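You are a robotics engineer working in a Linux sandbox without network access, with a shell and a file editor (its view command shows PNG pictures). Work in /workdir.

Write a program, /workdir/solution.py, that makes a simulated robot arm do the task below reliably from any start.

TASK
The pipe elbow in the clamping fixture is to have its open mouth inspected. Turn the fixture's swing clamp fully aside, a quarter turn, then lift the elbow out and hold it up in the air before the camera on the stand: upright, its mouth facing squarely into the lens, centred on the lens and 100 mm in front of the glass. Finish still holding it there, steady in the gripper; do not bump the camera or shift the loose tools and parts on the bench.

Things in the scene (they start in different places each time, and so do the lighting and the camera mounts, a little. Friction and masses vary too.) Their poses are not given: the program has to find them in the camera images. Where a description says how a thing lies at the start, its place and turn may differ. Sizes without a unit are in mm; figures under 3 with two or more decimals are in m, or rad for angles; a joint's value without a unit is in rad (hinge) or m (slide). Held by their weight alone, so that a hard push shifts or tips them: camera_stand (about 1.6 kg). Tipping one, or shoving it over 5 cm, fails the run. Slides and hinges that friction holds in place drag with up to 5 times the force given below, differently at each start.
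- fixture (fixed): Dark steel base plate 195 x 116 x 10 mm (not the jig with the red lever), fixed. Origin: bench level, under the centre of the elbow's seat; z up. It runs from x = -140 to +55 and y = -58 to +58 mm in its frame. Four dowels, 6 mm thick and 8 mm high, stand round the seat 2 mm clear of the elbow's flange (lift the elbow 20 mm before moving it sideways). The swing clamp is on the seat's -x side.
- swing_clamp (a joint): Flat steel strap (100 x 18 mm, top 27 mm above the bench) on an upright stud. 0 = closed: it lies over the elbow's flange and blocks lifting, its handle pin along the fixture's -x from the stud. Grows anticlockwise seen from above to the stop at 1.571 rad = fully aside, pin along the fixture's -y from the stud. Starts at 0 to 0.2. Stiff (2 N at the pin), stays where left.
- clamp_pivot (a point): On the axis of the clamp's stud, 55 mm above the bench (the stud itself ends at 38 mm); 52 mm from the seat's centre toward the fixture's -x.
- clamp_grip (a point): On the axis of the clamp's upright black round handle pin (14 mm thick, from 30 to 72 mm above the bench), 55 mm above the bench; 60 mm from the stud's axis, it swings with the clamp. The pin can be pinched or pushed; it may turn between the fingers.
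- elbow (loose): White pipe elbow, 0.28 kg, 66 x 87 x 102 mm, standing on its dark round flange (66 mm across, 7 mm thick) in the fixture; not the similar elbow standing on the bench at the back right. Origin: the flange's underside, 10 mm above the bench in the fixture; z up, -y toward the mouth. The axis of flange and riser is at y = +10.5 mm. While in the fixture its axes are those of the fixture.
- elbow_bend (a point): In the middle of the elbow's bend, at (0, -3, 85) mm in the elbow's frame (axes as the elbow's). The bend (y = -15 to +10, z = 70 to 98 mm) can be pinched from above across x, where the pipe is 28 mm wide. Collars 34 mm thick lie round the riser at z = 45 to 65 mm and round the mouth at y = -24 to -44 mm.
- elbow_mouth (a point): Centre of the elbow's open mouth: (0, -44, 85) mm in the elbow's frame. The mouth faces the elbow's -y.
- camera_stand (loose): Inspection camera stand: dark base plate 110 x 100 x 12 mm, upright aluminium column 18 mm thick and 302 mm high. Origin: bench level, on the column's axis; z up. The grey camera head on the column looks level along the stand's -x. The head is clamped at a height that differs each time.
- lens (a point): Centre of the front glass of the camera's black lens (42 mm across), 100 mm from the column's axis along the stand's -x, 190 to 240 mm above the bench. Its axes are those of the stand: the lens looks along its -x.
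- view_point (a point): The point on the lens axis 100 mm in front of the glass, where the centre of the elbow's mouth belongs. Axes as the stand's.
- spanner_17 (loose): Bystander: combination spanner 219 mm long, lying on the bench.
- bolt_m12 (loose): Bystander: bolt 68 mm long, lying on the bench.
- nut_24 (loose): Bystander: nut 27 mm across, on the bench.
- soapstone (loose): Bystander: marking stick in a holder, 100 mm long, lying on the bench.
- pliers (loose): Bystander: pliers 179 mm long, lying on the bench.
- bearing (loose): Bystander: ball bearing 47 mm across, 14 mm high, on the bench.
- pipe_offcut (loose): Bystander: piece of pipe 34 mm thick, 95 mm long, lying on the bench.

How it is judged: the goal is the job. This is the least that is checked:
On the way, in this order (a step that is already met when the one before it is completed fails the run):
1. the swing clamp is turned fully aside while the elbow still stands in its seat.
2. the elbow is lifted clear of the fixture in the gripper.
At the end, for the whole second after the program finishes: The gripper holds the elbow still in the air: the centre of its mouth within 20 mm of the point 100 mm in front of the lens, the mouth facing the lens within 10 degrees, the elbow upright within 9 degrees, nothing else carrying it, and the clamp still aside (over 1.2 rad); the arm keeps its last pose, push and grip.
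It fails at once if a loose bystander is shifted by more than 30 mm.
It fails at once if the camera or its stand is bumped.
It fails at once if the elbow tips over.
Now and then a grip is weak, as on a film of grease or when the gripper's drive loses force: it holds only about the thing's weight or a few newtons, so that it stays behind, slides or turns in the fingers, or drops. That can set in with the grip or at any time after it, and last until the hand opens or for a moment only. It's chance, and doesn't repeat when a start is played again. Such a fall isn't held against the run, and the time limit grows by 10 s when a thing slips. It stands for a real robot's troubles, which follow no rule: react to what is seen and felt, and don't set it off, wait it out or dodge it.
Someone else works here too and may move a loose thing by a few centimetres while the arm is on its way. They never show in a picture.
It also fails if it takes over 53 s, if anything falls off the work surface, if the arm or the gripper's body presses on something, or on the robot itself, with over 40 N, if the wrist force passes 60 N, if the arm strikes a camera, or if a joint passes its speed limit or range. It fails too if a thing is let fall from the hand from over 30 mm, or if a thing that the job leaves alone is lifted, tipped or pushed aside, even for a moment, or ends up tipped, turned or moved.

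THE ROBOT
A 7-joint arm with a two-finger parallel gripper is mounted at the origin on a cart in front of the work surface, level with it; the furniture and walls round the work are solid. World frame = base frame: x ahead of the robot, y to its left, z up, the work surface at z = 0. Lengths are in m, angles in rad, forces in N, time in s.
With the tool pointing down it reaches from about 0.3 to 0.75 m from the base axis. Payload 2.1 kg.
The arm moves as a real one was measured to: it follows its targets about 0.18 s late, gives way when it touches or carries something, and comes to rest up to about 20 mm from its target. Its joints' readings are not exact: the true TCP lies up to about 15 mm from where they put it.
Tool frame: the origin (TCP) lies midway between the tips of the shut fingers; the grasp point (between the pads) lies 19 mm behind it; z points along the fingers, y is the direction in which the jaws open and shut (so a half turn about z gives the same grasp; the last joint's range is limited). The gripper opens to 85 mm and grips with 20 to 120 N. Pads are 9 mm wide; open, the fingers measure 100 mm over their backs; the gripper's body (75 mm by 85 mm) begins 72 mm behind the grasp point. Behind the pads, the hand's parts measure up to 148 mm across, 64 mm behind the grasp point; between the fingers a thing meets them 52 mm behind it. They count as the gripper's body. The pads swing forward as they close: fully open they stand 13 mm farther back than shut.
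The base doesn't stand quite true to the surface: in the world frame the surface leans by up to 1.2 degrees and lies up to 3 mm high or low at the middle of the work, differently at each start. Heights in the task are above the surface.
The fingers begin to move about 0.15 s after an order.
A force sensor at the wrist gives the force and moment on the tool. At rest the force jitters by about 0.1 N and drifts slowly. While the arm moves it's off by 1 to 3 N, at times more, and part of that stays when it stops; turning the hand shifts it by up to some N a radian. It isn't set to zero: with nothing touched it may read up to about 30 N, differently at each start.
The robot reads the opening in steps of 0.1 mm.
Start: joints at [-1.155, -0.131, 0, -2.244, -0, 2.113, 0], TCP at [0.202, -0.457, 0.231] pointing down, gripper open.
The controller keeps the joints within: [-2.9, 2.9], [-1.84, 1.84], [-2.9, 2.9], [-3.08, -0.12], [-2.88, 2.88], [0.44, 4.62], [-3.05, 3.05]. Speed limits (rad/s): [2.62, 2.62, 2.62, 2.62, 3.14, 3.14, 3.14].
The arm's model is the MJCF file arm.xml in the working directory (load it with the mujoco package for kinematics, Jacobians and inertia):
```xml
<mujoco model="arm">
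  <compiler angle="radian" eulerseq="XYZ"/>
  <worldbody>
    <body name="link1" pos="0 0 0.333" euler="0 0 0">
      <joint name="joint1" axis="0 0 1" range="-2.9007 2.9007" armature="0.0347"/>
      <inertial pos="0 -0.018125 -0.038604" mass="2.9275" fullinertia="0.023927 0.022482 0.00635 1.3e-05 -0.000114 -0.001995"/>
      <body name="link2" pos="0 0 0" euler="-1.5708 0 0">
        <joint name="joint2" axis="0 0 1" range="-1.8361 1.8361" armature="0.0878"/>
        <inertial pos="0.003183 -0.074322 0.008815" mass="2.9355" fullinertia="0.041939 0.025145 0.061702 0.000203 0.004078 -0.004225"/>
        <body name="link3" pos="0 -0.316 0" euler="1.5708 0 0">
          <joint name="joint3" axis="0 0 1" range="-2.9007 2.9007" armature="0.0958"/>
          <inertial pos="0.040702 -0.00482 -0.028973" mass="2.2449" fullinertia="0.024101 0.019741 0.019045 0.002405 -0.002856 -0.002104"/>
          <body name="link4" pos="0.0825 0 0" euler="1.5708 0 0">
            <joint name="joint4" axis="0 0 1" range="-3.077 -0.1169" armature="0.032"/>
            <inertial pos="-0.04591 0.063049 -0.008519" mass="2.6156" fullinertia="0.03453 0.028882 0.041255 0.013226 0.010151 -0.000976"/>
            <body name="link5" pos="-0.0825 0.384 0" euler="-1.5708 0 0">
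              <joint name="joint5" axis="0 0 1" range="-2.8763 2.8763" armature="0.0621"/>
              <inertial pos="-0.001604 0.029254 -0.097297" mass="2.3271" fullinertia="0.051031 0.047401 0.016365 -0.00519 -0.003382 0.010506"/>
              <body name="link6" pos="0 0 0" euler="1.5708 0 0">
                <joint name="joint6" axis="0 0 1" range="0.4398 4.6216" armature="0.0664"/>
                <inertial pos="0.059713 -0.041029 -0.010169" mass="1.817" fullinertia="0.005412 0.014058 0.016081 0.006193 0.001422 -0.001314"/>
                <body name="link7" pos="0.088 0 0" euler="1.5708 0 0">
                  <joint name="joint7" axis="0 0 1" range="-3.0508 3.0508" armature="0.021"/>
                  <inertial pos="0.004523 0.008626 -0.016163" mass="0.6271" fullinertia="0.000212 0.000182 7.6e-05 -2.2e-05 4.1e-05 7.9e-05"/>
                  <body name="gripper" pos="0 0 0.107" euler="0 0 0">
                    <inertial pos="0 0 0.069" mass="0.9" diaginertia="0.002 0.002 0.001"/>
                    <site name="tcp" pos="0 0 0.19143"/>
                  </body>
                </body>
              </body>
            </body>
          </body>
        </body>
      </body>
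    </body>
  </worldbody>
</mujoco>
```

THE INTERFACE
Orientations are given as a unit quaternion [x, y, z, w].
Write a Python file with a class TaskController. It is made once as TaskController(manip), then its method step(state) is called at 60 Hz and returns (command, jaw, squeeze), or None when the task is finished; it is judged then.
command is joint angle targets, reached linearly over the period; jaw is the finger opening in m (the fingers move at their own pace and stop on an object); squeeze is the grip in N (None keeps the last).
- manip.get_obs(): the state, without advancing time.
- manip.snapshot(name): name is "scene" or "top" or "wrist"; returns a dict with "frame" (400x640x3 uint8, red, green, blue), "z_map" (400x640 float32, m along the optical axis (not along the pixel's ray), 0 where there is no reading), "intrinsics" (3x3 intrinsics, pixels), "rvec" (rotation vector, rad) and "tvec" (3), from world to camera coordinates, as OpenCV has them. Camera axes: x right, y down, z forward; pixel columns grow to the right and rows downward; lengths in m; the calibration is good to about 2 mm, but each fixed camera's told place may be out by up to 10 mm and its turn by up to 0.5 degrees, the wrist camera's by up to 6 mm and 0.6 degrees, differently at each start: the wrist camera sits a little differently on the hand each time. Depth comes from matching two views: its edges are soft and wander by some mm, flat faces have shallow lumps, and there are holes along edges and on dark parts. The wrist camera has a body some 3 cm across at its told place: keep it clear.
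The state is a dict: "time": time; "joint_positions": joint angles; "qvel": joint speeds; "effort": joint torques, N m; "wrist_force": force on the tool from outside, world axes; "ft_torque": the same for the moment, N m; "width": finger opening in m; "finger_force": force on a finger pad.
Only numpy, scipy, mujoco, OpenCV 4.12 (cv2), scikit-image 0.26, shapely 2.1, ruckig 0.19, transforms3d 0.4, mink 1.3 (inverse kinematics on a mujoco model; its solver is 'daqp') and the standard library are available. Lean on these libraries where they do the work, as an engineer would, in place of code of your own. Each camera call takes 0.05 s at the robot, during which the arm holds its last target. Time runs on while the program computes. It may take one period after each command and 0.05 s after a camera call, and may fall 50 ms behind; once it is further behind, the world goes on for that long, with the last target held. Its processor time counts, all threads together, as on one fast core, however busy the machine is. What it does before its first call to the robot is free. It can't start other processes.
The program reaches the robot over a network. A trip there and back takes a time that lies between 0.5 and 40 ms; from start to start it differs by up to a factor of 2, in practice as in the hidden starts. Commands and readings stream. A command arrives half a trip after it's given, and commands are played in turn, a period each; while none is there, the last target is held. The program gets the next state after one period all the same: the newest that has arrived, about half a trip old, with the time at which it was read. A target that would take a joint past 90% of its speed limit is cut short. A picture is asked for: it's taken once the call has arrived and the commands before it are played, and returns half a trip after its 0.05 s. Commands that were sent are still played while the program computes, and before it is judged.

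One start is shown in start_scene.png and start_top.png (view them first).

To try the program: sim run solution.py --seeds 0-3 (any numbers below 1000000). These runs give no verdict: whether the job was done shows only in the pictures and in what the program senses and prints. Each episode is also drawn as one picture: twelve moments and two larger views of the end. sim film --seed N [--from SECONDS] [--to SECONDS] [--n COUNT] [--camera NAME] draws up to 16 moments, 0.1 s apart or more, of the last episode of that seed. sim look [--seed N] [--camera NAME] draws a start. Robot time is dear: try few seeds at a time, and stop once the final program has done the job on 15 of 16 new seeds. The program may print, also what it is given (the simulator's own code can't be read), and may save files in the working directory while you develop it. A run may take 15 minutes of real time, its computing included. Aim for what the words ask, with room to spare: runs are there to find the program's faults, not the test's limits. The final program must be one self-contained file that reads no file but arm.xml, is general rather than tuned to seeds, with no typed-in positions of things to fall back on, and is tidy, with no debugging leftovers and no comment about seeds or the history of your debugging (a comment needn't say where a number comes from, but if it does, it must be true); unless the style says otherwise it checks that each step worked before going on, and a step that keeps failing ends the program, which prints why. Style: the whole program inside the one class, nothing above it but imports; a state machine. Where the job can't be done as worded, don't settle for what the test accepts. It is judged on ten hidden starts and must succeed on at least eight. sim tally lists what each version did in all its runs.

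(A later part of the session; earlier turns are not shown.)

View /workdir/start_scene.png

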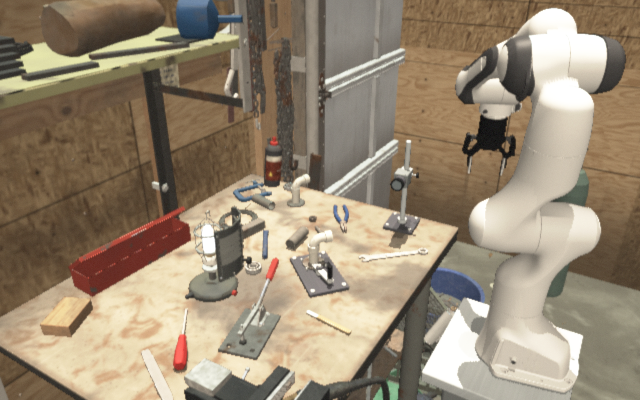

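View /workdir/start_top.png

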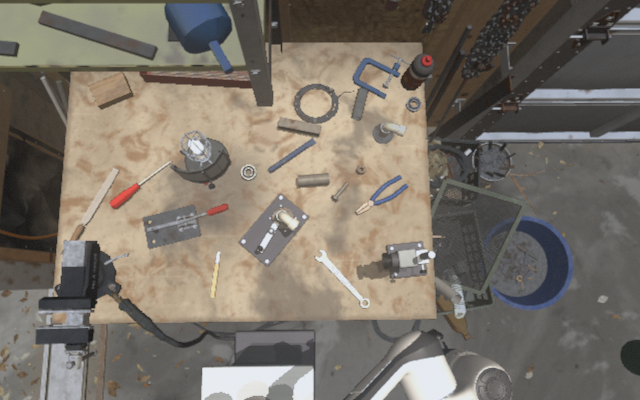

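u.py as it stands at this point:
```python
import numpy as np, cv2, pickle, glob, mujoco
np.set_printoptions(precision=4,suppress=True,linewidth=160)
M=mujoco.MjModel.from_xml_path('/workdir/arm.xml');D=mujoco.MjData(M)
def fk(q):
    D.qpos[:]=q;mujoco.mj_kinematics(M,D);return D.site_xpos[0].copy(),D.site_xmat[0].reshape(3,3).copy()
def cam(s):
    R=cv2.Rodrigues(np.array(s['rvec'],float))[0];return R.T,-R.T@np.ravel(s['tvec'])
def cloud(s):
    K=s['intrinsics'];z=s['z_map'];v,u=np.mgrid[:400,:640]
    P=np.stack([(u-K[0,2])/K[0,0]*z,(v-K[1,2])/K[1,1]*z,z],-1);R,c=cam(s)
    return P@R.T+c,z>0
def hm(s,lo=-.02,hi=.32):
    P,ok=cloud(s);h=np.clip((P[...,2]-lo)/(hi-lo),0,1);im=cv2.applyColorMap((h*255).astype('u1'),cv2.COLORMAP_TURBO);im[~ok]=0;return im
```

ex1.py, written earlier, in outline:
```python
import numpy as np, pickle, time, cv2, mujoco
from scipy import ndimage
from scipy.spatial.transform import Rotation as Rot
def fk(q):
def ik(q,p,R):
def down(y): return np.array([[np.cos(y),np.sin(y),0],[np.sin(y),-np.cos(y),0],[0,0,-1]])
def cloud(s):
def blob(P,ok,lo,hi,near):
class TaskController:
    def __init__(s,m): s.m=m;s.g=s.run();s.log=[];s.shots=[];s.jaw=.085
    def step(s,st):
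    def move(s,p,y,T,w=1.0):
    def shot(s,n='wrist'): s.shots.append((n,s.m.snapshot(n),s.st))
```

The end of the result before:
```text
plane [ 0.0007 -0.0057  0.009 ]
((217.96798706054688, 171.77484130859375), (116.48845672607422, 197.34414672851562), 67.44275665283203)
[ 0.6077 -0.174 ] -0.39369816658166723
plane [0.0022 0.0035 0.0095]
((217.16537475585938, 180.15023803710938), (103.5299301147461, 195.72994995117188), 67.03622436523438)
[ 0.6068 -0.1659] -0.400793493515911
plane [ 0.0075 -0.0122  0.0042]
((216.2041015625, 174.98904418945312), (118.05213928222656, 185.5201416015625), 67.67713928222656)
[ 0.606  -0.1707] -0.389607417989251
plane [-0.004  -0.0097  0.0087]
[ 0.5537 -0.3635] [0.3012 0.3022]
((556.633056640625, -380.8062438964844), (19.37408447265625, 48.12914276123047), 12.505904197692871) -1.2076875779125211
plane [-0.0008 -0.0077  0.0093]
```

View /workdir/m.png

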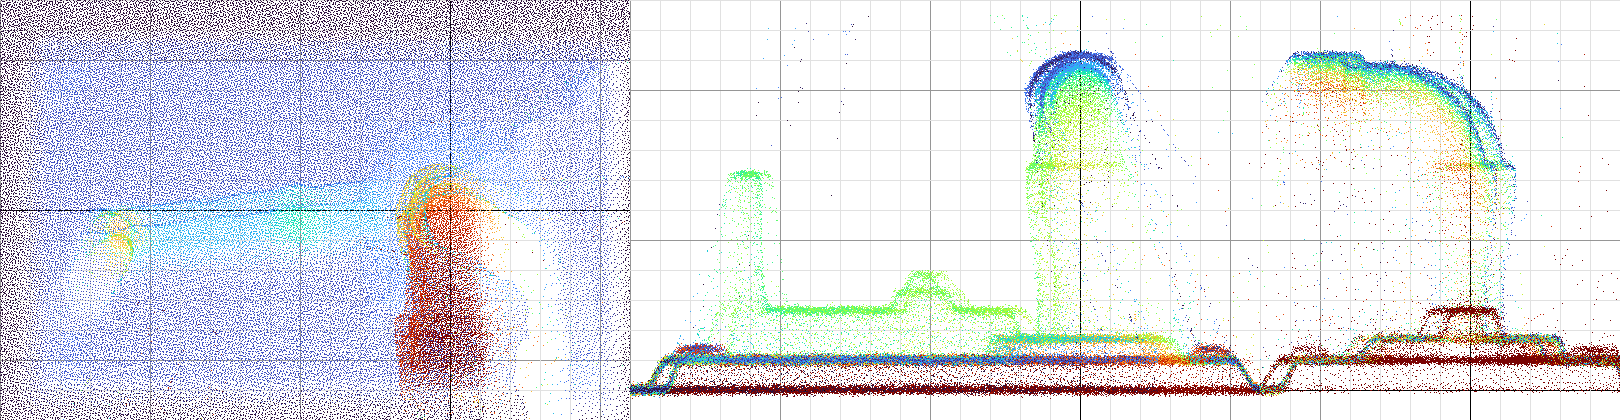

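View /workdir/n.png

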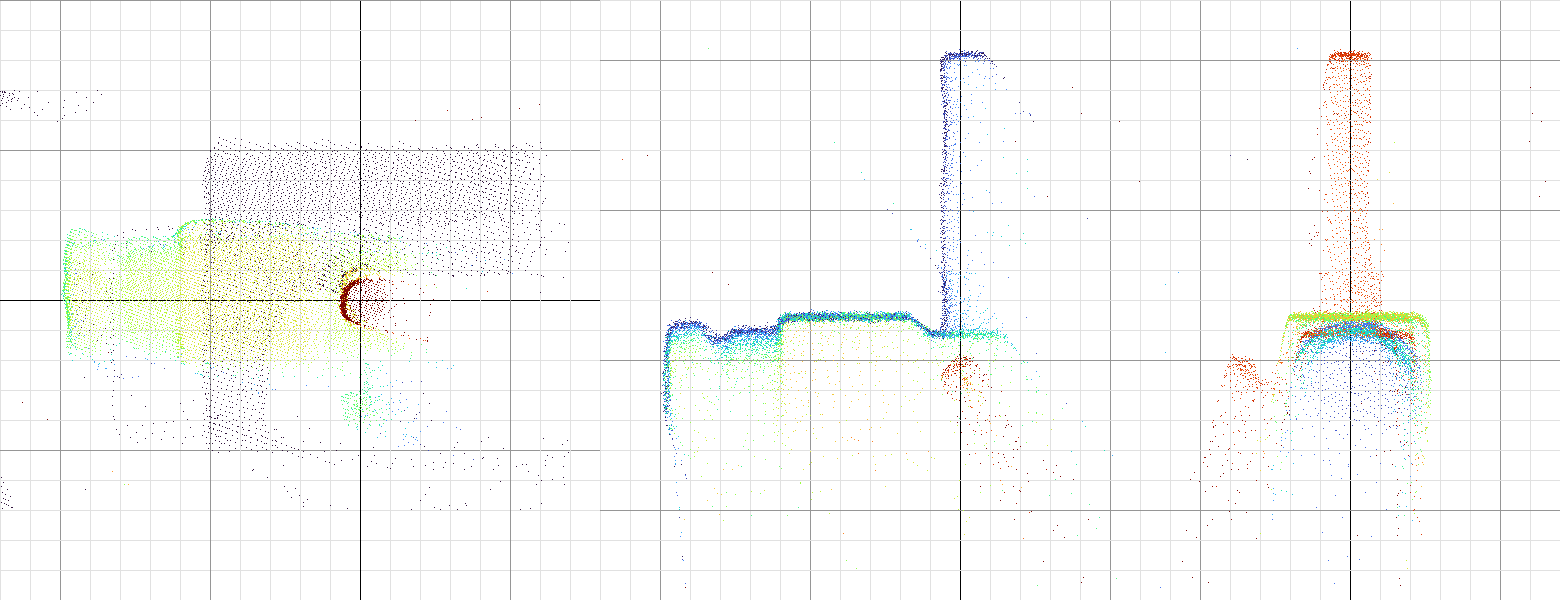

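```bash
cd /workdir; cat > servo_test.py <<'E'
from u import *
from ex1 import ik,down
import collections,itertools
Kq=np.array([40,30,50,25,35,25,10.]);Dq=np.array([4,6,5,5,3,2,1.])
Kx=np.array([400]*3+[15.]*3);Dx=np.array([37]*3+[2.]*3)
FR=np.array([1.0,1.25,.9,1.0,.6,.59,.5]);OFF=np.array([0,-1.35,0,1.05,0,.09,0])
def run(ki,fc,lam,kp,eps,seed,delay=.1):
    rng=np.random.default_rng(seed)
    m=mujoco.MjModel.from_xml_path('arm.xml');d=mujoco.MjData(m);m.opt.timestep=1/960;m.dof_frictionloss[:]=FR*rng.uniform(.8,1.2,7);m.dof_solimp[:,:2]=.999;m.dof_solref[:]=[.004,1]
    off=OFF+rng.normal(0,.3,7)*FR
    q0=np.array([-1.155,-.131,0,-2.244,0,2.113,0]);p,R=fk(q0);y=-1.155;ref=[];q=q0;ends=[]
    for P,Y,T in (([.2,-.45,.36],y,.8),([.5,-.3,.36],-1.57,1.5),([.55,-.1,.16],-1.9,1.5),([.48,-.1,.12],-1.9,.7),([.48,-.1,.045],-1.9,1),([.5,-.16,.045],-1,2),([.503,-.16,.045],-1,.3)):
        P=np.array(P);n=int(T*60)
        for i in range(1,n+1):
            u=i/n;u=u**3*(10-15*u+6*u*u);q=ik(q,p+(P-p)*u,down(y+(Y-y)*u));ref.append(q)
        p,y=P,Y;ref+=[q]*36;ends.append(len(ref)-1)
    ref=np.array(ref);V=np.gradient(ref,axis=0)*60;A=np.gradient(V,axis=0)*60
    d.qpos[:]=q0;C=[q0];I=np.zeros(7);err=[];J=np.zeros((6,7));b=m.body('gripper').id
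    for k in range(len(ref)):
        qm=d.qpos.copy();e=ref[max(k-6,0)]-qm
        err.append(np.r_[np.linalg.norm(fk(qm)[0]-fk(ref[max(k-6,0)])[0])*1e3,np.degrees(np.linalg.norm(cv2.Rodrigues(fk(qm)[1]@fk(ref[max(k-6,0)])[1].T)[0]))])
        D.qpos[:]=ref[k];mujoco.mj_forward(M,D);mujoco.mj_jacBody(M,D,J[:3],J[3:],b);K=np.diag(Kq)+J.T*Kx@J;B=np.diag(Dq)+J.T*Dx@J;ma=np.zeros(7);mujoco.mj_mulM(M,D,ma,A[k])
        I+=ki*K@e/60
        tau=B@V[k]+ma+OFF+fc*FR*np.tanh((V[k]+lam*e)/eps)+I
        C.append(ref[k]+np.linalg.solve(K,tau)+kp*e)
        for s in range(16):
            x=max(k+1+s/16-delay*60,0);i=int(x);c=C[i]+(C[min(i+1,len(C)-1)]-C[i])*(x-i)
            mujoco.mj_step1(m,d);mujoco.mj_jacBody(m,d,J[:3],J[3:],b)
            d.qfrc_applied[:]=d.qfrc_bias-off+Kq*(c-d.qpos)-Dq*d.qvel+J.T@(Kx*(J@(c-d.qpos))-Dx*(J@d.qvel));mujoco.mj_step2(m,d)
    err=np.array(err);ends=np.array(ends)
    return np.r_[err.max(0),err[ends[2]:].max(0),err[ends-18].mean(0),err[ends].mean(0),err[ends].max(0)]
from multiprocessing import Pool
def f(a):return a,np.mean([run(*a,s,dl) for s,dl in ((0,.1),(1,.12))],0).round(2)
with Pool(4) as p:
  for r in p.imap(f,list(itertools.product((1.5,3),(.7,.9),(0,3,8),(0,.5),(.02,)))):print(*r)
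E
time python servo_test.py
python -c "
from u import *
S=[]
for f in sorted(glob.glob('data/cap*')):
    d=pickle.load(open(f,'rb'));S.append((d['wrist'],d['st']))
for f in sorted(glob.glob('data/ex1*')):
    log,sh=pickle.load(open(f,'rb'));S+=[(s,st) for n,s,st in sh if n=='wrist'][:3]
for s,st in S:
    P,ok=cloud(s);p,R=fk(st['joint_positions']);T=(P[ok]-p)@R;T=T[(T[:,2]<0)&(abs(T[:,0])<.04)]
    pad=T[(T[:,2]>-.052)&(T[:,2]<-.025)&(abs(T[:,1])<.06)];pad=pad[abs(pad[:,0])<.015];pad=pad[pad[:,0]>np.percentile(pad[:,0],60)]
    l,r=np.median(pad[pad[:,1]<0,1]),np.median(pad[pad[:,1]>0,1]);y0=(l+r)/2;y=abs(T[:,1]-y0)
    kn=T[(y>.02)&(y<.04)&(T[:,2]<-.092)&(T[:,2]>-.11)];fi=T[(y>.046)&(y<.051)&(T[:,2]<-.048)&(T[:,2]>-.06)];pa=T[(y<.012)&(T[:,2]<-.09)];o=T[(y>.058)&(y<.066)&(T[:,2]<-.095)]
    print(np.array([y0,r-l,np.median(kn[:,0]),np.median(fi[:,0]),np.median(pa[:,0]),np.median(o[:,0]),np.percentile(pad[:,0],[50]).item(),np.percentile(pa[:,2],95)])*1e3,len(kn),len(fi))
"
```

```text
(1.5, 0.7, 0, 0, 0.02) [7.67 0.72 7.16 0.72 2.36 0.32 2.29 0.32 4.01 0.69]
(1.5, 0.7, 0, 0.5, 0.02) [6.3  0.62 5.69 0.54 1.57 0.26 1.56 0.25 2.81 0.47]
(1.5, 0.7, 3, 0, 0.02) [7.14 0.69 6.05 0.64 1.97 0.25 1.78 0.22 3.45 0.41]
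(1.5, 0.7, 3, 0.5, 0.02) [6.19 0.61 5.44 0.53 1.5  0.22 1.46 0.19 2.55 0.31]
(1.5, 0.7, 8, 0, 0.02) [7.14 0.72 5.66 0.67 1.7  0.21 1.52 0.18 3.06 0.31]
(1.5, 0.7, 8, 0.5, 0.02) [6.19 0.62 5.22 0.55 1.39 0.18 1.29 0.15 2.19 0.24]
(1.5, 0.9, 0, 0, 0.02) [6.51 0.74 4.98 0.74 1.86 0.3  1.84 0.28 3.87 0.49]
(1.5, 0.9, 0, 0.5, 0.02) [5.23 0.56 4.27 0.5  1.45 0.23 1.44 0.24 2.77 0.36]
(1.5, 0.9, 3, 0, 0.02) [6.   0.61 4.52 0.53 1.71 0.22 1.56 0.22 3.22 0.42]
(1.5, 0.9, 3, 0.5, 0.02) [5.23 0.47 3.72 0.4  1.36 0.19 1.25 0.17 2.45 0.31]
(1.5, 0.9, 8, 0, 0.02) [5.98 0.6  3.99 0.49 1.57 0.17 1.4  0.17 2.69 0.3 ]
(1.5, 0.9, 8, 0.5, 0.02) [5.23 0.47 3.54 0.37 1.17 0.14 1.05 0.14 1.95 0.23]
(3, 0.7, 0, 0, 0.02) [7.64 1.23 7.27 1.14 3.04 0.31 2.11 0.32 4.01 0.54]
(3, 0.7, 0, 0.5, 0.02) [6.64 0.71 5.59 0.5  2.25 0.21 1.57 0.21 2.81 0.34]
(3, 0.7, 3, 0, 0.02) [7.99 1.03 7.31 0.63 2.63 0.22 1.9  0.2  3.17 0.39]
(3, 0.7, 3, 0.5, 0.02) [6.1  0.7  4.81 0.45 1.75 0.16 1.08 0.18 2.2  0.26]
(3, 0.7, 8, 0, 0.02) [7.91 0.95 6.98 0.64 2.45 0.17 1.82 0.17 3.   0.35]
(3, 0.7, 8, 0.5, 0.02) [6.1  0.68 4.55 0.46 1.6  0.12 0.92 0.14 1.69 0.23]
(3, 0.9, 0, 0, 0.02) [7.07 1.14 7.07 1.05 2.74 0.27 2.33 0.29 3.71 0.57]
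(3, 0.9, 0, 0.5, 0.02) [5.71 0.69 5.18 0.59 2.09 0.19 1.54 0.22 2.34 0.39]
(3, 0.9, 3, 0, 0.02) [6.06 0.83 5.65 0.83 2.2  0.2  1.52 0.17 2.54 0.35]
(3, 0.9, 3, 0.5, 0.02) [5.16 0.57 3.9  0.5  1.44 0.15 1.02 0.17 1.91 0.28]
(3, 0.9, 8, 0, 0.02) [6.04 0.64 4.89 0.54 2.11 0.16 1.3  0.12 2.1  0.22]
(3, 0.9, 8, 0.5, 0.02) [5.16 0.49 3.23 0.43 1.23 0.13 0.89 0.13 1.53 0.23]
[ -0.4298  86.7355 -12.1853  -3.5997  -6.2736  -7.0852   1.7949 -91.8167] 5040 427
[  0.3474  86.2489 -17.3707  -8.9916 -11.4923 -12.317   -2.8541 -94.3934] 5015 387
[  4.4708  86.2764 -14.6108  -6.0828  -8.6375  -9.5616  -0.172  -93.0323] 5041 419
[ -1.3791  85.82   -13.7735  -5.2001  -7.874   -8.7167   0.9314 -93.8359] 4558 461
[  0.4471  86.6829 -17.7991  -9.4197 -12.3951 -12.6929  -2.1503 -91.7655] 5111 430
[ -1.0357  86.0375 -20.5746 -12.5414 -15.0728 -15.2811  -5.4122 -92.598 ] 5224 399
[ -1.488   85.7642 -13.7964  -5.2344  -7.7856  -8.7203   0.7179 -93.7438] 4577 356
[ -1.3537  85.5134 -13.8313  -5.3484  -7.8547  -8.7379   0.9452 -93.6764] 4811 389
[ -1.3033  85.9093 -13.815   -5.0861  -7.8233  -8.6815   0.408  -93.4621] 4897 411
[  4.3974  85.5858 -14.565   -6.0453  -8.6396  -9.5506   0.1693 -92.8855] 5015 342
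[  4.3104  85.671  -14.5658  -6.0785  -8.5969  -9.5966   0.3151 -92.8795] 4930 375
[  4.5355  85.8422 -14.5808  -6.0914  -8.6499  -9.5003   0.1418 -93.2446] 4892 369

real	0m10.829s
user	0m41.324s
sys	0m0.192s
```

```bash
cd /workdir; cat > solution.py <<'E'
from collections import deque
from types import SimpleNamespace

import cv2
import mink
import mujoco
import numpy as np
import ruckig
from scipy import ndimage
from scipy.optimize import least_squares
from scipy.spatial.transform import Rotation


class TaskController:
    """Swings the clamp aside, lifts the elbow out and holds its mouth before the lens.

    A state machine: each state is a generator that yields once per control period
    and returns the name of the next state. Poses are 4x4 matrices in the frame that
    the joint readings define; units are m, rad, N and s.
    """

    DT = 1 / 60
    TRIES = 4

    # The parts, each in its own frame.
    PIVOT = np.array([-0.052, 0.0, 0.0])
    PIN_ARM = 0.060
    CLAMP_STOP = 1.571
    CLAMP_ASIDE = 1.50
    SEAT = np.array([0.0, -0.0105, 0.010])
    BEND = np.array([0.0, -0.003, 0.085])
    MOUTH = np.array([0.0, -0.044, 0.085])
    FLANGE = np.array([0.0, 0.0105, 0.0])
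    PIPE_WIDTH = 0.028
    ELBOW_WEIGHT = 2.75
    LENS_REACH = 0.100
    VIEW_DISTANCE = 0.100

    # The hand.
    OPEN = 0.085
    GRASP_OPENING = 0.060
    GRASP_DEPTH = 0.016
    SQUEEZE = 80.0
    NOTCH = 0.009           # finger gap that cradles the pin while it is pushed
    NOTCH_OFFSET = 0.010    # from the TCP to the axis of the cradled pin
    KNUCKLE_FACE = -0.0160  # tool x of the knuckle faces that the wrist camera sees

    # Heights of the TCP above the bench.
    TRAVEL_HEIGHT = 0.36
    HOVER_HEIGHT = 0.15
    PUSH_HEIGHT = 0.045

    # The arm's impedance and friction, fitted to its logged joint torques.
    JOINT_STIFFNESS = np.diag([40.0, 30, 50, 25, 35, 25, 10])
    JOINT_DAMPING = np.diag([4.0, 6, 5, 5, 3, 2, 1])
    HAND_STIFFNESS = np.array([400.0, 400, 400, 15, 15, 15])
    HAND_DAMPING = np.array([37.0, 37, 37, 2, 2, 2])
    FRICTION = np.array([1.0, 1.25, 0.9, 1.0, 0.5, 0.6, 0.5])
    TORQUE_OFFSET = np.array([0.0, -1.35, 0, 1.05, 0, 0.1, 0])
    DELAY_PERIODS = 7

    def __init__(self, manip):
        self.manip = manip
        self.model = mujoco.MjModel.from_xml_path("arm.xml")
        self.sensed = mink.Configuration(self.model)
        self.planned = mink.Configuration(self.model)
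        self.tcp_task = mink.FrameTask("tcp", "site", position_cost=1.0, orientation_cost=0.5)
        self.posture_task = mink.PostureTask(self.model, cost=[0, 0, 0.01, 0, 0, 0, 0])
        self.posture_task.set_target(np.zeros(7))
        self.limits = [mink.ConfigurationLimit(self.model, min_distance_from_limits=0.04),
                       mink.VelocityLimit(self.model, {f"joint{i}": 1.9 for i in range(1, 8)})]

        self.obs = None
        self.goal = None
        self.plan_history = deque(maxlen=self.DELAY_PERIODS + 1)
        self.command = None
        self.trim = self.TORQUE_OFFSET.copy()
        self.trimming = True
        self.frozen = False
        self.payload = 0.0
        self.jaw = self.OPEN

        self.told_mount = self.mount = None
        self.fixture = self.clamp_angle = None
        self.stand = self.lens_height = None
        self.stand_marks = {}
        self.elbow = self.in_hand = None

        self.states = {
            "SURVEY": self.survey,
            "MEASURE_STAND": self.measure_stand,
            "MEASURE_FIXTURE": self.measure_fixture,
            "SWING_CLAMP": self.swing_clamp,
            "GRASP": self.grasp,
            "LIFT": self.lift,
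            "PRESENT": self.present,
            "VERIFY": self.verify,
        }
        self.visits = dict.fromkeys(self.states, 0)
        self.state = "SURVEY"
        self.running = None
        self.trouble = ""

    # ------------------------------------------------------------------ state machine

    def step(self, state):
        self.obs = state
        if self.goal is None:
            self.planned.update(state["joint_positions"])
            self.plan_history.extend([self.planned.q] * self.plan_history.maxlen)
            self.goal = self.tool()
        while self.state in self.states:
            if self.running is None:
                self.visits[self.state] += 1
                if self.visits[self.state] > self.TRIES + 3:
                    print(f"Giving up: {self.state} keeps failing; {self.trouble}.")
                    return None
                self.running = self.states[self.state]()
            try:
                next(self.running)
                return self.servo(), self.jaw, self.SQUEEZE
            except StopIteration as end:
                self.state, self.running = end.value, None
        return None

    def setback(self, why, next_state):
        self.trouble = why
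        print(f"{self.obs['time']:.1f} s, {self.state}: {why}; going to {next_state}")
        return next_state

    def survey(self):
        """Find the fixture and the stand roughly, from the overhead camera."""
        yield
        self.calibrate_wrist_camera()
        view = self.look("top")
        self.fixture = self.find_fixture(view)
        stand = self.find_stand(view)
        if self.fixture is None or stand is None:
            return self.setback("the fixture or the stand is not seen", "SURVEY")
        self.stand, self.lens_height = stand.pose, stand.height
        self.stand_marks = {"top": stand.pose, "scene": stand.pose}
        self.stand_marks.update(self.sight_stand())
        return "MEASURE_STAND"

    def measure_stand(self):
        """Measure the lens with the wrist camera, from above the column."""
        self.jaw = self.OPEN
        yield from self.travel(self.stand @ self.hand_down([-0.07, 0, self.TRAVEL_HEIGHT], 0))
        yield from self.settle(0.004)
        stand = self.find_stand(self.look("wrist"))
        if stand is None:
            return self.setback("the wrist camera does not see the stand", "MEASURE_STAND")
        self.stand, self.lens_height = stand.pose, stand.height
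        return "MEASURE_FIXTURE"

    def measure_fixture(self):
        """Measure fixture, clamp and elbow from close by, and decide what is left to do."""
        self.jaw = self.OPEN
        yield from self.travel(self.fixture @ self.hand_down([-0.035, 0.025, self.HOVER_HEIGHT], -np.pi / 2))
        yield from self.settle(0.003)
        view = self.look("wrist")
        found = self.fit_fixture(view)
        if found is None:
            return self.setback("the fixture does not match its model", "MEASURE_FIXTURE")
        self.fixture, self.clamp_angle = found
        if self.clamp_angle < self.CLAMP_ASIDE:
            self.trouble = f"the clamp stands at {self.clamp_angle:.2f} rad"
            return "SWING_CLAMP"
        if self.follow_stand():
            return self.setback("the stand has been moved", "MEASURE_STAND")
        self.elbow = self.fit_standing_elbow(view, self.fixture @ self.pose(self.SEAT))
        if self.elbow is None:
            return self.setback("the elbow is not in its seat", "MEASURE_FIXTURE")
        return "GRASP"

    def swing_clamp(self):
        """Push the pin round to its stop, cradled between the edges of the fingers."""
        start, end = self.clamp_angle - 0.2, self.CLAMP_STOP + 0.12
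        self.jaw = self.NOTCH
        yield from self.move(self.push_pose(start, 0.10))
        yield from self.settle(0.002)
        if not (yield from self.move(self.push_pose(start), speed=0.12, guard=12)):
            yield from self.withdraw()
            return self.setback("the fingers met something beside the pin", "MEASURE_FIXTURE")
        yield from self.settle(0.002)
        free_trim, rest = self.trim.copy(), self.obs["wrist_force"]
        angles = start + (end - start) * self.profile((end - start) * self.PIN_ARM, 0.05)
        for angle in [*angles, *[end] * 40]:
            self.goal = self.push_pose(angle)
            yield
            if np.linalg.norm(self.obs["wrist_force"] - rest) > 18:
                break
        reached = self.apply(np.linalg.inv(self.fixture), self.tool()[:3, 3]) - self.PIVOT
        self.trim = free_trim
        yield from self.move(self.push_pose(np.arctan2(-reached[1], -reached[0])))
        yield from self.withdraw()
        return "MEASURE_FIXTURE"

    def grasp(self):
        """Pinch the bend from above, with the wrist camera behind the elbow."""
        grip = self.elbow @ self.hand_down(self.BEND - [0, 0, self.GRASP_DEPTH], -np.pi / 2)
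        self.jaw = self.GRASP_OPENING
        yield from self.move(self.raised(grip, 0.05))
        yield from self.settle(0.002)
        if not (yield from self.move(grip, speed=0.12, guard=10)):
            yield from self.withdraw()
            return self.setback("the fingers met something beside the elbow", "MEASURE_FIXTURE")
        yield from self.settle(0.0012)
        self.trimming = False
        yield from self.work_jaw(0.0)
        self.trimming = True
        if not self.pipe_between_pads():
            why = f"the fingers closed to {self.obs['width'] * 1000:.0f} mm"
            yield from self.work_jaw(self.GRASP_OPENING)
            yield from self.withdraw()
            return self.setback(why, "MEASURE_FIXTURE")
        self.in_hand = np.linalg.inv(grip) @ self.elbow
        self.in_hand = self.fit_held_elbow(self.look("wrist"))
        return "LIFT"

    def lift(self):
        """Raise the elbow straight out of the seat until its flange is above the pin."""
        self.payload = self.ELBOW_WEIGHT
        yield from self.move(self.raised(self.goal, 0.022), speed=0.08)
        yield from self.settle(0.003)
        self.in_hand = self.fit_held_elbow(self.look("wrist"))
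        yield from self.move(self.raised(self.goal, 0.062), speed=0.15)
        yield from self.settle(0.004)
        self.in_hand = self.fit_held_elbow(self.look("wrist"))
        self.follow_stand()
        return "PRESENT"

    def present(self):
        """Carry the elbow to the view point, staying in front of the lens."""
        self.frozen = False
        short = self.apply(np.linalg.inv(self.stand), self.goal[:3, 3])[0] + self.LENS_REACH + 0.11
        if short > 0:
            yield from self.move(self.pose(-short * self.stand[:3, 0]) @ self.goal, speed=0.2)
        yield from self.move(self.shown_pose() @ np.linalg.inv(self.in_hand), speed=0.2)
        yield from self.settle(0.001, patience=1.2)
        return "VERIFY"

    def verify(self):
        """With the command frozen, check that the elbow rests where it belongs."""
        self.frozen = True
        yield from self.wait(0.3)
        self.in_hand = self.fit_held_elbow(self.look("wrist"))
        self.follow_stand()
        offset, turn = self.difference(self.tool() @ self.in_hand, self.shown_pose(), self.MOUTH)
        if offset > 0.004 or turn > np.radians(2.5):
            return self.setback(f"the mouth is {offset * 1000:.0f} mm and {np.degrees(turn):.1f} deg out", "PRESENT")
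        print(f"Done: the mouth is measured {offset * 1000:.1f} mm and {np.degrees(turn):.1f} deg from its place.")
        return "DONE"

    # ------------------------------------------------------------------ poses

    @staticmethod
    def pose(position, turn=(0, 0, 0)):
        matrix = np.eye(4)
        matrix[:3, :3] = cv2.Rodrigues(np.array(turn, float))[0]
        matrix[:3, 3] = position
        return matrix

    @staticmethod
    def apply(pose, points):
        return points @ pose[:3, :3].T + pose[:3, 3]

    @staticmethod
    def heading(pose):
        return np.arctan2(pose[1, 0], pose[0, 0])

    def difference(self, a, b, point=np.zeros(3)):
        """Distance between two poses at a point of theirs, and the angle between them."""
        return (np.linalg.norm(self.apply(a, point) - self.apply(b, point)),
                Rotation.from_matrix(a[:3, :3].T @ b[:3, :3]).magnitude())

    def hand_down(self, position, yaw):
        return self.pose(position, (0, 0, yaw)) @ np.diag([1.0, -1, -1, 1])

    def raised(self, pose, height):
        return self.pose(height * self.fixture[:3, 2]) @ pose

    def push_pose(self, angle, height=PUSH_HEIGHT):
        """The hand behind the pin. It turns less than the clamp does, which keeps the
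        wrist camera over the fixture and away from the stand."""
        pin = self.PIVOT + [-self.PIN_ARM * np.cos(angle), -self.PIN_ARM * np.sin(angle), height]
        hand = self.hand_down(pin, -np.pi / 2 + 0.8 * angle)
        return self.fixture @ hand @ self.pose([-self.NOTCH_OFFSET, 0, 0])

    def shown_pose(self):
        """The elbow's pose with its mouth at the view point, facing the lens."""
        view_point = [-self.LENS_REACH - self.VIEW_DISTANCE, 0, self.lens_height]
        return self.stand @ self.pose(view_point, (0, 0, np.pi / 2)) @ self.pose(-self.MOUTH)

    def tool(self):
        self.sensed.update(self.obs["joint_positions"])
        return self.sensed.get_transform_frame_to_world("tcp", "site").as_matrix()

    # ------------------------------------------------------------------ motion

    def servo(self):
        """Joint targets that make the soft, sticky arm follow self.goal closely."""
        if self.frozen:
            return self.command
        self.tcp_task.set_target(mink.SE3.from_matrix(self.goal))
        rate = mink.solve_ik(self.planned, [self.tcp_task, self.posture_task], self.DT, "daqp",
                             damping=1e-6, limits=self.limits)
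        self.planned.integrate_inplace(rate, self.DT)
        history = self.plan_history
        history.append(self.planned.q)
        acceleration = np.clip((history[-1] - 2 * history[-2] + history[-3]) / self.DT ** 2, -6, 6)
        error = history[0] - self.obs["joint_positions"]

        data, jacobian, inertial = self.planned.data, np.zeros((6, 7)), np.zeros(7)
        mujoco.mj_jacBody(self.model, data, jacobian[:3], jacobian[3:], self.model.body("gripper").id)
        mujoco.mj_forward(self.model, data)
        mujoco.mj_mulM(self.model, data, inertial, acceleration)
        stiffness = self.JOINT_STIFFNESS + jacobian.T * self.HAND_STIFFNESS @ jacobian
        damping = self.JOINT_DAMPING + jacobian.T * self.HAND_DAMPING @ jacobian
        if self.trimming:
            self.trim += 2.5 * self.DT * stiffness @ error
        torque = (inertial + damping @ rate + self.trim + self.payload * jacobian[2]
                  + 0.85 * self.FRICTION * np.tanh((rate + 8 * error) / 0.02))
        command = history[-1] + 0.6 * error + np.linalg.solve(stiffness, torque)
        self.command = np.clip(command, *self.model.jnt_range.T * 0.999)
        return self.command

    def profile(self, length, speed):
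        """Fractions of a path, one per period, for a smooth move from rest to rest."""
        length = max(length, 1e-4)
        request, trajectory = ruckig.InputParameter(1), ruckig.Trajectory(1)
        request.current_position, request.target_position = [0.0], [length]
        request.max_velocity, request.max_acceleration, request.max_jerk = [speed], [0.9], [5.0]
        ruckig.Ruckig(1).calculate(request, trajectory)
        times = np.arange(1, np.ceil(trajectory.duration / self.DT) + 1) * self.DT
        return np.array([trajectory.at_time(min(t, trajectory.duration))[0][0] for t in times]) / length

    def move(self, target, speed=0.35, guard=25):
        """Go straight to a pose. Returns False if stopped by a force over `guard`."""
        start, rest = self.goal, self.obs["wrist_force"]
        shift = target[:3, 3] - start[:3, 3]
        turn = Rotation.from_matrix(start[:3, :3].T @ target[:3, :3]).as_rotvec()
        for part in self.profile(max(np.linalg.norm(shift), 0.25 * np.linalg.norm(turn)), speed):
            self.goal = self.pose(part * shift) @ start @ self.pose(0, part * turn)
            yield
            if np.linalg.norm(self.obs["wrist_force"] - rest) > guard:
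                return False
        return True

    def travel(self, target):
        """Go to a pose; by way of the height that clears the stand, unless it is near."""
        if self.difference(self.goal, target)[0] > 0.14 or target[2, 3] > 0.3:
            for via in (self.goal, target):
                rise = self.TRAVEL_HEIGHT - via[2, 3]
                if rise > 0.03:
                    yield from self.move(self.pose([0, 0, rise]) @ via)
        yield from self.move(target)

    def withdraw(self):
        """Rise straight up to the hover height."""
        height = self.apply(np.linalg.inv(self.fixture), self.goal[:3, 3])[2]
        yield from self.move(self.raised(self.goal, max(self.HOVER_HEIGHT - height, 0)), guard=np.inf)

    def wait(self, seconds):
        for _ in range(round(seconds / self.DT)):
            yield

    def settle(self, tolerance, patience=0.7):
        """Wait until the arm is at rest on its goal, or patience runs out."""
        yield from self.wait(0.15)
        for _ in range(round(patience / self.DT)):
            if self.difference(self.tool(), self.goal)[0] < tolerance and np.abs(self.obs["qvel"]).max() < 0.015:
                return
            yield

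    def work_jaw(self, opening):
        """Order an opening and wait until the fingers have stopped."""
        self.jaw = opening
        widths = deque(maxlen=9)
        yield from self.wait(0.25)
        for _ in range(90):
            widths.append(self.obs["width"])
            if len(widths) == widths.maxlen and np.ptp(widths) < 0.0003:
                return
            yield

    def pipe_between_pads(self):
        return -0.005 < self.obs["width"] - self.PIPE_WIDTH < 0.008

    # ------------------------------------------------------------------ shapes
    # Signed distances to the parts. Sizes that the task does not give come from depth images.

    @staticmethod
    def slab(values, low, high):
        return np.maximum(low - values, values - high)

    @staticmethod
    def solid(*distances):
        """Distance to the intersection of bounds that stand at right angles."""
        distances = np.array(distances)
        return np.sqrt((np.maximum(distances, 0) ** 2).sum(0)) + np.minimum(distances.max(0), 0)

    def elbow_shape(self, points):
        x, y, z = points.T
        bend_radius = 0.028
        riser, mouth = np.hypot(x, y - self.FLANGE[1]), np.hypot(x, z - self.MOUTH[2])
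        off_line = self.solid(y - self.FLANGE[1] + bend_radius, z - self.MOUTH[2] + bend_radius) - bend_radius
        return np.min([self.solid(np.hypot(x, off_line) - 0.014, -0.040 - y, 0.003 - z),
                       self.solid(riser - 0.033, self.slab(z, 0, 0.007)),
                       self.solid(riser - 0.017, self.slab(z, 0.045, 0.065)),
                       self.solid(mouth - 0.017, self.slab(y, -0.044, -0.024))], axis=0)

    def fixture_shape(self, points):
        x, y, z = points.T
        return np.minimum(z, self.solid(self.slab(x, -0.140, 0.055), abs(y) - 0.058, z - 0.010))

    def clamp_shape(self, points, angle):
        x, y, z = self.apply(self.pose(0, (0, 0, -angle)), points - self.PIVOT).T
        return np.min([self.solid(self.slab(x, -0.068, 0.032), abs(y) - 0.009, self.slab(z, 0.017, 0.027)),
                       self.solid(np.hypot(x + self.PIN_ARM, y) - 0.007, self.slab(z, 0.027, 0.072)),
                       self.solid(np.hypot(x, y) - 0.008, z - 0.036)], axis=0)

    def stand_shape(self, points, lens_height):
        x, y, z = points.T
        up = z - lens_height
        return np.min([z,
                       self.solid(self.slab(x, -0.050, 0.060), abs(y) - 0.050, z - 0.012),
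                       self.solid(np.hypot(x, y) - 0.009, z - 0.302),
                       self.solid(abs(x) - 0.017, abs(y) - 0.017, abs(up) - 0.018),
                       self.solid(self.slab(x, -0.063, -0.017), abs(y) - 0.024, abs(up) - 0.024),
                       self.solid(np.hypot(y, up) - 0.018, self.slab(x, -0.090, -0.060)),
                       self.solid(np.hypot(y, up) - 0.021, self.slab(x, -self.LENS_REACH, -0.087))], axis=0)

    # ------------------------------------------------------------------ perception

    def capture(self, name):
        """A camera's told pose, and its points (camera frame) and colours off depth edges."""
        shot = self.manip.snapshot(name)
        depth, k = shot["z_map"], shot["intrinsics"]
        kernel = np.ones((3, 3), np.uint8)
        spread = cv2.dilate(depth, kernel) - cv2.erode(np.where(depth > 0, depth, np.inf), kernel)
        rows, columns = np.nonzero((depth > 0) & (spread < 0.03 * depth))
        rays = np.column_stack([(columns - k[0, 2]) / k[0, 0], (rows - k[1, 2]) / k[1, 1], np.ones(len(rows))])
        camera = np.linalg.inv(self.pose(np.ravel(shot["tvec"]), np.ravel(shot["rvec"])))
        return camera, rays * depth[rows, columns, None], shot["frame"][rows, columns]

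    def calibrate_wrist_camera(self):
        """Correct the camera's told place on the hand by where it sees the open fingers."""
        camera, points, _ = self.capture("wrist")
        self.told_mount = np.linalg.inv(self.tool()) @ camera
        x, y, z = self.apply(self.told_mount, points).T
        pads = (self.slab(z, -0.052, -0.025) < 0) & (abs(y) < 0.06) & (abs(x) < 0.015)
        pads &= x > np.percentile(x[pads], 60)
        middle = (np.median(y[pads & (y < 0)]) + np.median(y[pads & (y > 0)])) / 2
        knuckles = (self.slab(z, -0.110, -0.092) < 0) & (self.slab(abs(y - middle), 0.02, 0.04) < 0) & (abs(x) < 0.04)
        self.mount = self.pose([self.KNUCKLE_FACE - np.median(x[knuckles]), -middle, 0]) @ self.told_mount

    def look(self, name):
        """A view: the bench's frame, the points in that frame without the hand's, and
        for the wrist camera the points between and below the fingers, in the tool frame."""
        camera, points, colours = self.capture(name)
        tool = self.tool()
        if name == "wrist":
            tool = camera @ np.linalg.inv(self.told_mount)
            camera = tool @ self.mount
        seen = self.apply(np.linalg.inv(tool) @ camera, points)
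        x, y, z = seen.T
        margin = 0.0 if name == "wrist" else 0.03
        on_hand = (z < 0.004 + margin) & (abs(x) < 0.03 + margin) & (abs(y) < 0.085 + margin)
        held = (z > -0.04) & (z < 0.14) & (abs(x) < 0.09) & (abs(y) < 0.05) & ~(on_hand & (abs(y) > 0.011))
        points, colours = self.apply(camera, points[~on_hand]), colours[~on_hand]
        bench = self.fit_bench(points)
        return SimpleNamespace(bench=bench, points=self.apply(np.linalg.inv(bench), points),
                               colours=colours, held=seen[held], tool=tool)

    def fit_bench(self, points):
        points = self.thin(points[(abs(points[:, 2]) < 0.04) & (points[:, 0] > 0.2)], 4000)
        terms = np.column_stack([points[:, :2], np.ones(len(points))])
        plane = np.array([0, 0, np.median(points[:, 2])])
        for tolerance in (0.012, 0.007, 0.004, 0.003, 0.003):
            near = abs(terms @ plane - points[:, 2]) < tolerance
            plane = np.linalg.lstsq(terms[near], points[near, 2], rcond=None)[0]
        return self.pose([0, 0, plane[2]], (plane[1], -plane[0], 0))

    @staticmethod
    def thin(points, count):
        return points[::len(points) // count + 1]

    @staticmethod
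    def fit(residuals, start, scale):
        return least_squares(residuals, start, loss="cauchy", f_scale=scale, x_scale="jac",
                             max_nfev=30, ftol=1e-4).x

    def on_bench(self, x, y, yaw):
        return self.pose([x, y, 0], (0, 0, yaw))

    def place(self, view, pose):
        """x, y and yaw of a pose on the view's bench."""
        pose = np.linalg.inv(view.bench) @ pose
        return np.array([*pose[:2, 3], self.heading(pose)])

    def inside(self, place, points):
        """Bench points in the frame of a thing at x, y and yaw."""
        return (points - [place[0], place[1], 0]) @ self.on_bench(*place[:3])[:3, :3]

    def clusters(self, points, low, high):
        """The points of each separate thing within reach that shows between two heights."""
        cell, reach = 0.008, 0.85
        points = points[(self.slab(points[:, 2], low, high) < 0) & (np.hypot(*points[:, :2].T) < reach)]
        cells = tuple(((points[:, :2] + reach) / cell).astype(int).T)
        grid = np.zeros((int(2 * reach / cell) + 1,) * 2, bool)
        grid[cells] = True
        labels = ndimage.label(grid, np.ones((3, 3)))[0][cells]
        return [points[labels == label] for label in np.flatnonzero(np.bincount(labels) > 40)]

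    def find_fixture(self, view):
        """The elbow-high thing that stands on a raised, unpainted plate of the right size."""
        low = self.slab(view.points[:, 2], -0.02, 0.035) < 0
        points, colours = view.points[low], view.colours[low] + 1.0
        blueness = (colours[:, 2] - colours[:, 0]) / (colours[:, 2] + colours[:, 0])
        plateness = np.clip(points[:, 2], 0, 0.010) / 0.010 + np.clip(blueness, -0.15, 0.05) / 0.15
        best, best_contrast = None, 0.6
        for top in self.clusters(view.points, 0.080, 0.125):
            centre = top[:, :2].mean(0)
            if not 0.035 < 2 * np.hypot(*(top[:, :2] - centre).T).max() < 0.11:
                continue
            near = np.hypot(*(points[:, :2] - centre).T) < 0.19
            around, looks = self.thin(points[near], 4000), self.thin(plateness[near], 4000)
            for yaw in np.radians(np.arange(-180, 180, 4)):
                place = [*(centre + 0.027 * np.array([-np.sin(yaw), np.cos(yaw)])), yaw]
                x, y, _ = self.inside(place, around).T
                edge = np.maximum(self.slab(x, -0.140, 0.055), abs(y) - 0.058)
                plate, rim = looks[self.slab(edge, -0.03, 0) < 0], looks[self.slab(edge, 0, 0.025) < 0]
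                if min(len(plate), len(rim)) > 100 and plate.mean() - rim.mean() > best_contrast:
                    best, best_contrast = view.bench @ self.on_bench(*place), plate.mean() - rim.mean()
        return best

    def fit_fixture(self, view):
        """The fixture's pose and the clamp's angle, or None."""
        place = self.place(view, self.fixture)
        points = view.points[np.hypot(*(view.points[:, :2] - place[:2]).T) < 0.2]
        local = self.inside(place, points)
        top = local[(self.slab(local[:, 2], 0.085, 0.12) < 0) & (np.hypot(local[:, 0], local[:, 1] + 0.027) < 0.07)]
        if len(top) > 200:
            top = self.thin(points[(self.slab(local[:, 2], 0.05, 0.12) < 0) & (np.hypot(local[:, 0], local[:, 1] + 0.027) < 0.07)], 400)
            place[:2] = self.fit(lambda p: self.elbow_shape(self.inside([*p, place[2]], top) - self.SEAT), place[:2], 0.004)
        for band, scale in ((0.016, 0.004), (0.006, 0.002)):
            x, y, z = self.inside(place, points).T
            edge = np.maximum(self.slab(x, -0.140, 0.055), abs(y) - 0.058)
            rim = self.thin(points[(abs(edge) < band) & (z < 0.0125)], 2000)
            if len(rim) < 300:
                return None
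            place = self.fit(lambda p: self.fixture_shape(self.inside(p, rim)), place, scale)
        if np.mean(abs(self.fixture_shape(self.inside(place, rim))) < 0.003) < 0.85:
            return None

        local = self.inside(place, points)
        radius = np.hypot(*(local - self.PIVOT)[:, :2].T)
        handle = (self.slab(radius, 0.02, 0.072) < 0) & (self.slab(local[:, 2], 0.023, 0.076) < 0) & (local[:, 0] < -0.036)
        handle = self.thin(local[handle], 600)
        if len(handle) < 60:
            return None
        angle = min(np.arange(0, 1.61, 0.1), key=lambda a: np.minimum(abs(self.clamp_shape(handle, a)), 0.01).sum())
        angle = self.fit(lambda p: self.clamp_shape(handle, p[0]), [angle], 0.002)[0]
        return view.bench @ self.on_bench(*place), angle

    def find_stand(self, view):
        """Of the things at the camera head's height, the one that fits the stand best."""
        found = []
        for top in self.clusters(view.points, 0.185, 0.27):
            centre = top[:, :2].mean(0)
            spread, axes = np.linalg.eigh(np.cov(top[:, :2].T))
            if 0.018 < np.sqrt(spread[1]) < 0.05 and np.sqrt(spread[0]) < 0.022:
                for axis in (axes[:, 1], -axes[:, 1]):
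                    place = [*(centre + 0.045 * axis), np.arctan2(axis[1], axis[0])]
                    found.append(self.fit_stand(view, place, np.percentile(top[:, 2], 70) - 0.022))
        return max(filter(None, found), key=lambda stand: stand.match, default=None)

    def fit_stand(self, view, place, lens_height):
        guess = np.array([*place, lens_height])
        points = view.points[np.hypot(*(view.points[:, :2] - guess[:2]).T) < 0.18]
        for margin, scale in ((0.045, 0.010), (0.015, 0.004), (0.008, 0.002)):
            x, y, z = self.inside(guess, points).T
            head = (self.slab(x, -0.1, 0.02) < margin) & (abs(y) < 0.024 + margin) & (self.slab(z, 0.04, 0.31) < 0)
            base = (abs(np.maximum(self.slab(x, -0.05, 0.06), abs(y) - 0.05)) < margin) & (abs(z) < 0.02)
            if head.sum() < 100:
                return None
            used = np.vstack([self.thin(points[head], 700), self.thin(points[base], 700)])
            guess = self.fit(lambda p: self.stand_shape(self.inside(p, used), p[3]), guess, scale)
        local = self.inside(guess, points)
        x, y, z = local.T
        body = (self.slab(x, -0.11, 0.06) < 0) & (abs(y) < 0.05) & (z < 0.31)
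        match = np.mean(abs(self.stand_shape(local[body], guess[3])) < 0.005)
        if match < 0.6 or not 0.175 < guess[3] < 0.255:
            return None
        return SimpleNamespace(pose=view.bench @ self.on_bench(*guess[:3]), height=guess[3], match=match)

    def sight_stand(self):
        """The stand's pose as each fixed camera that can make it out sees it now."""
        sightings = {}
        for name, mark in self.stand_marks.items():
            view = self.look(name)
            stand = self.fit_stand(view, self.place(view, mark), self.lens_height)
            if stand:
                sightings[name] = stand.pose
        return sightings

    def follow_stand(self):
        """If the fixed cameras see that the stand has been moved, move its estimate alike."""
        self.sight_stand()
        return False

    def fit_standing_elbow(self, view, guess):
        place = self.place(view, guess)
        local = self.inside(place, view.points)
        height = (np.linalg.inv(view.bench) @ guess)[2, 3]
        near = (np.hypot(local[:, 0], local[:, 1] + 0.01) < 0.05) & (self.slab(local[:, 2] - height, 0.035, 0.11) < 0)
        points = self.thin(view.points[near], 1000) - [0, 0, height]
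        if len(points) < 200:
            return None
        place = self.fit(lambda p: self.elbow_shape(self.inside(p, points)), place, 0.002)
        if np.mean(abs(self.elbow_shape(self.inside(place, points))) < 0.003) < 0.75:
            return None
        return view.bench @ self.on_bench(*place) @ self.pose([0, 0, height])

    def fit_held_elbow(self, view):
        """The elbow's pose in the tool frame, or None if it is not there."""
        pose = self.in_hand
        height = self.apply(np.linalg.inv(view.bench) @ view.tool, view.held)[:, 2]
        for margin, scale in ((0.02, 0.005), (0.005, 0.0015)):
            local = self.apply(np.linalg.inv(pose), view.held)
            local = self.thin(local[(self.elbow_shape(local) < margin) & (height > 0.013)], 1200)
            if len(local) < 300:
                return None
            change = self.fit(lambda p: self.elbow_shape(self.apply(self.pose(p[:3], p[3:]), local)), np.zeros(6), scale)
            pose = pose @ np.linalg.inv(self.pose(change[:3], change[3:]))
        return pose
E
cat > off.py <<'E'
from u import *
import time,importlib,solution
class Man:
    def snapshot(s,n): return s.d[n]
def mk():
    m=Man();c=solution.TaskController(m);return m,c
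def xy(c,T): return np.r_[T[:3,3]*1e3,np.degrees(c.heading(T))].round(1)
if __name__=='__main__':
  caps={}
  for f in sorted(glob.glob('data/cap*')):
    m,c=mk();m.d=pickle.load(open(f,'rb'));c.obs=m.d['st'];t=time.process_time();c.calibrate_wrist_camera();v=c.look('top');t1=time.process_time();F=c.find_fixture(v);t2=time.process_time();S=c.find_stand(v);t3=time.process_time()
    v=c.look('scene');S2=c.fit_stand(v,c.place(v,S.pose),S.height)
    print(xy(c,F),xy(c,S.pose),round(S.height,4),round(S.match,2),S2 and (xy(c,S2.pose),round(S2.height,4),round(S2.match,2)),np.diff([t,t1,t2,t3]))
  for f in sorted(glob.glob('data/ex1*')):
    log,sh=pickle.load(open(f,'rb'));m,c=mk();print()
    def use(i):
        n,s,st=sh[i];m.d={n:s};c.obs=st;return n
    use(5);c.calibrate_wrist_camera();use(0);v=c.look('top');F0=c.fixture=c.find_fixture(v);S=c.find_stand(v);print('F',xy(c,F0),'S',xy(c,S.pose),S.height)
    Fs=[]
    for i in range(1,len(sh)):
        n=use(i);v=c.look(n)
        if n=='wrist' and i>4:
            t=time.process_time();r=c.fit_fixture(v);t=time.process_time()-t
            if r is None:print(i,None);continue
            e=c.fit_standing_elbow(v,r[0]@c.pose(c.SEAT));print(i,'F',xy(c,r[0]),round(r[1],3),e is not None and xy(c,np.linalg.inv(r[0])@e),round(t,2));Fs.append((v.tool,r[0]))
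        else:
            s=c.find_stand(v) if n=='wrist' else c.fit_stand(v,c.place(v,S.pose),S.height);print(i,n,s and (xy(c,s.pose@c.pose([-.2,0,s.height])),round(s.height,4),round(s.match,2)))
    A=[];b=[]
    for T,F in Fs[1:]:
        A.append(np.c_[np.eye(2),-T[:2,:2]]);b.append((F@[-.04,0,.01,1])[:2])
    print('extra mount shift',np.linalg.lstsq(np.vstack(A),np.hstack(b),rcond=None)[0][2:]*1e3,(c.mount-c.told_mount)[:3,3]*1e3)
E
OMP_NUM_THREADS=1 python off.py
```

```text
[616.7 -82.1   4.1  -4. ] [ 554.6 -361.7   -0.6  -82.4] 0.2213 0.78 (array([ 548. , -355.7,  -14.3,  -84. ]), np.float64(0.2159), np.float64(0.65)) [0.2516 0.0852 0.3289]
[ 576.7 -132.9    2.   -32. ] [ 525.1 -383.7    1.2  -81.4] 0.2078 0.74 (array([ 529.4, -375.9,   -1.9,  -81.3]), np.float64(0.2081), np.float64(0.84)) [0.2778 0.0801 0.3501]
[549.6 -42.5   1.3  36. ] [ 477.8 -437.2    1.3  -93.4] 0.2267 0.8 (array([ 497.6, -442.5,   -5.3,  -88.3]), np.float64(0.2284), np.float64(0.73)) [0.2813 0.1039 0.3434]
[ 604.4 -156.5    5.1  -20. ] [ 555.4 -350.     2.8  -69.4] 0.1901 0.74 (array([ 534.2, -352.6,    0.3,  -76.2]), np.float64(0.1856), np.float64(0.73)) [0.211  0.0969 0.3144]
[557.1 -17.8  -5.5 -40. ] [ 445.2 -441.4   -2.4  -88.7] 0.228 0.81 None [0.2573 0.0995 0.3995]
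[ 618.1 -132.7   -2.9   -8. ] [ 440.5 -321.7   -5.5  -90.1] 0.2347 0.78 (array([ 453.4, -321. ,    5. ,  -88.1]), np.float64(0.2338), np.float64(0.64)) [0.2154 0.0834 0.3428]

F [ 604.4 -156.5    5.1  -20. ] S [ 555.4 -350.     2.8  -69.4] 0.19005966318813647
1 wrist (array([ 484. , -175.2,  199.1,  -69.6]), np.float64(0.1907), np.float64(0.99))
2 wrist (array([ 487.1, -173.1,  200.9,  -69.9]), np.float64(0.1907), np.float64(0.98))
3 top (array([ 500.5, -156.5,  194.9,  -73.9]), np.float64(0.1894), np.float64(0.69))
4 scene (array([ 452.5, -168.7,  185. ,  -63.5]), np.float64(0.1832), np.float64(0.67))
5 F [ 602.5 -177.3   10.8  -22.9] 0.127 [ 0.3 -8.7 10.   0.2] 0.05
6 F [ 605.2 -173.6   10.4  -22.8] 0.116 [-0.1 -9.6 10.   0.1] 0.06
7 F [ 604.8 -173.5   10.5  -22.7] 0.112 [ 0.3 -9.2 10.  -2.1] 0.05
8 F [ 605.5 -173.5   10.5  -22.9] 0.113 [-0.1 -9.5 10.   0.1] 0.06
9 scene (array([ 464.5, -167.4,  190.7,  -68.1]), np.float64(0.1891), np.float64(0.84))
10 F [ 607.1 -173.5   10.9  -22.8] 0.142 [-0.1 -9.3 10.   0.1] 0.06
11 scene (array([ 475.7, -162. ,  185.4,  -72.7]), np.float64(0.184), np.float64(0.79))
12 F [ 604.6 -171.3   10.1  -22.4] 0.109 [-0.2 -9.5 10.  -0.1] 0.06
13 scene (array([ 476.8, -163.7,  190.5,  -72.1]), np.float64(0.1894), np.float64(0.75))
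extra mount shift [-1.5759 -1.1838] [-2.1316  0.903   0.    ]

F [549.6 -42.5   1.3  36. ] S [ 477.8 -437.2    1.3  -93.4] 0.226653567403997
1 wrist (array([ 487.8, -259.6,  235.1,  -89.8]), np.float64(0.2284), np.float64(0.99))
2 wrist None
3 top (array([ 452.8, -237.5,  231.4,  -82.2]), np.float64(0.2286), np.float64(0.76))
4 scene (array([ 492.6, -251.4,  218.6,  -88.7]), np.float64(0.2242), np.float64(0.61))
5 F [573.  -73.4   8.1  30.5] 0.11 [ 0.4 -9.2 10.  -0.1] 0.05
6 F [573.5 -68.6   7.6  31. ] 0.113 [ 0.  -9.8 10.   0.3] 0.06
7 F [573.9 -68.5   7.7  31. ] 0.106 [-0.5 -9.8 10.   0. ] 0.06
8 F [573.4 -68.8   7.7  31. ] 0.117 [ 0.1 -9.8 10.  -0.1] 0.05
9 scene (array([ 487.6, -243.7,  221.8,  -86.6]), np.float64(0.228), np.float64(0.73))
10 F [574.1 -68.1   7.8  31.2] 0.11 [  1.3 -10.4  10.    0.5] 0.05
11 scene (array([ 503.8, -240.2,  222.5,  -91.2]), np.float64(0.2281), np.float64(0.67))
12 F [572.6 -67.1   7.5  31.1] 0.116 [-0.4 -9.5 10.   0.1] 0.06
13 scene (array([ 485.6, -241.6,  221.9,  -85.5]), np.float64(0.2271), np.float64(0.74))
extra mount shift [-1.0587 -0.4924] [-1.3324 -4.9028  0.    ]
```

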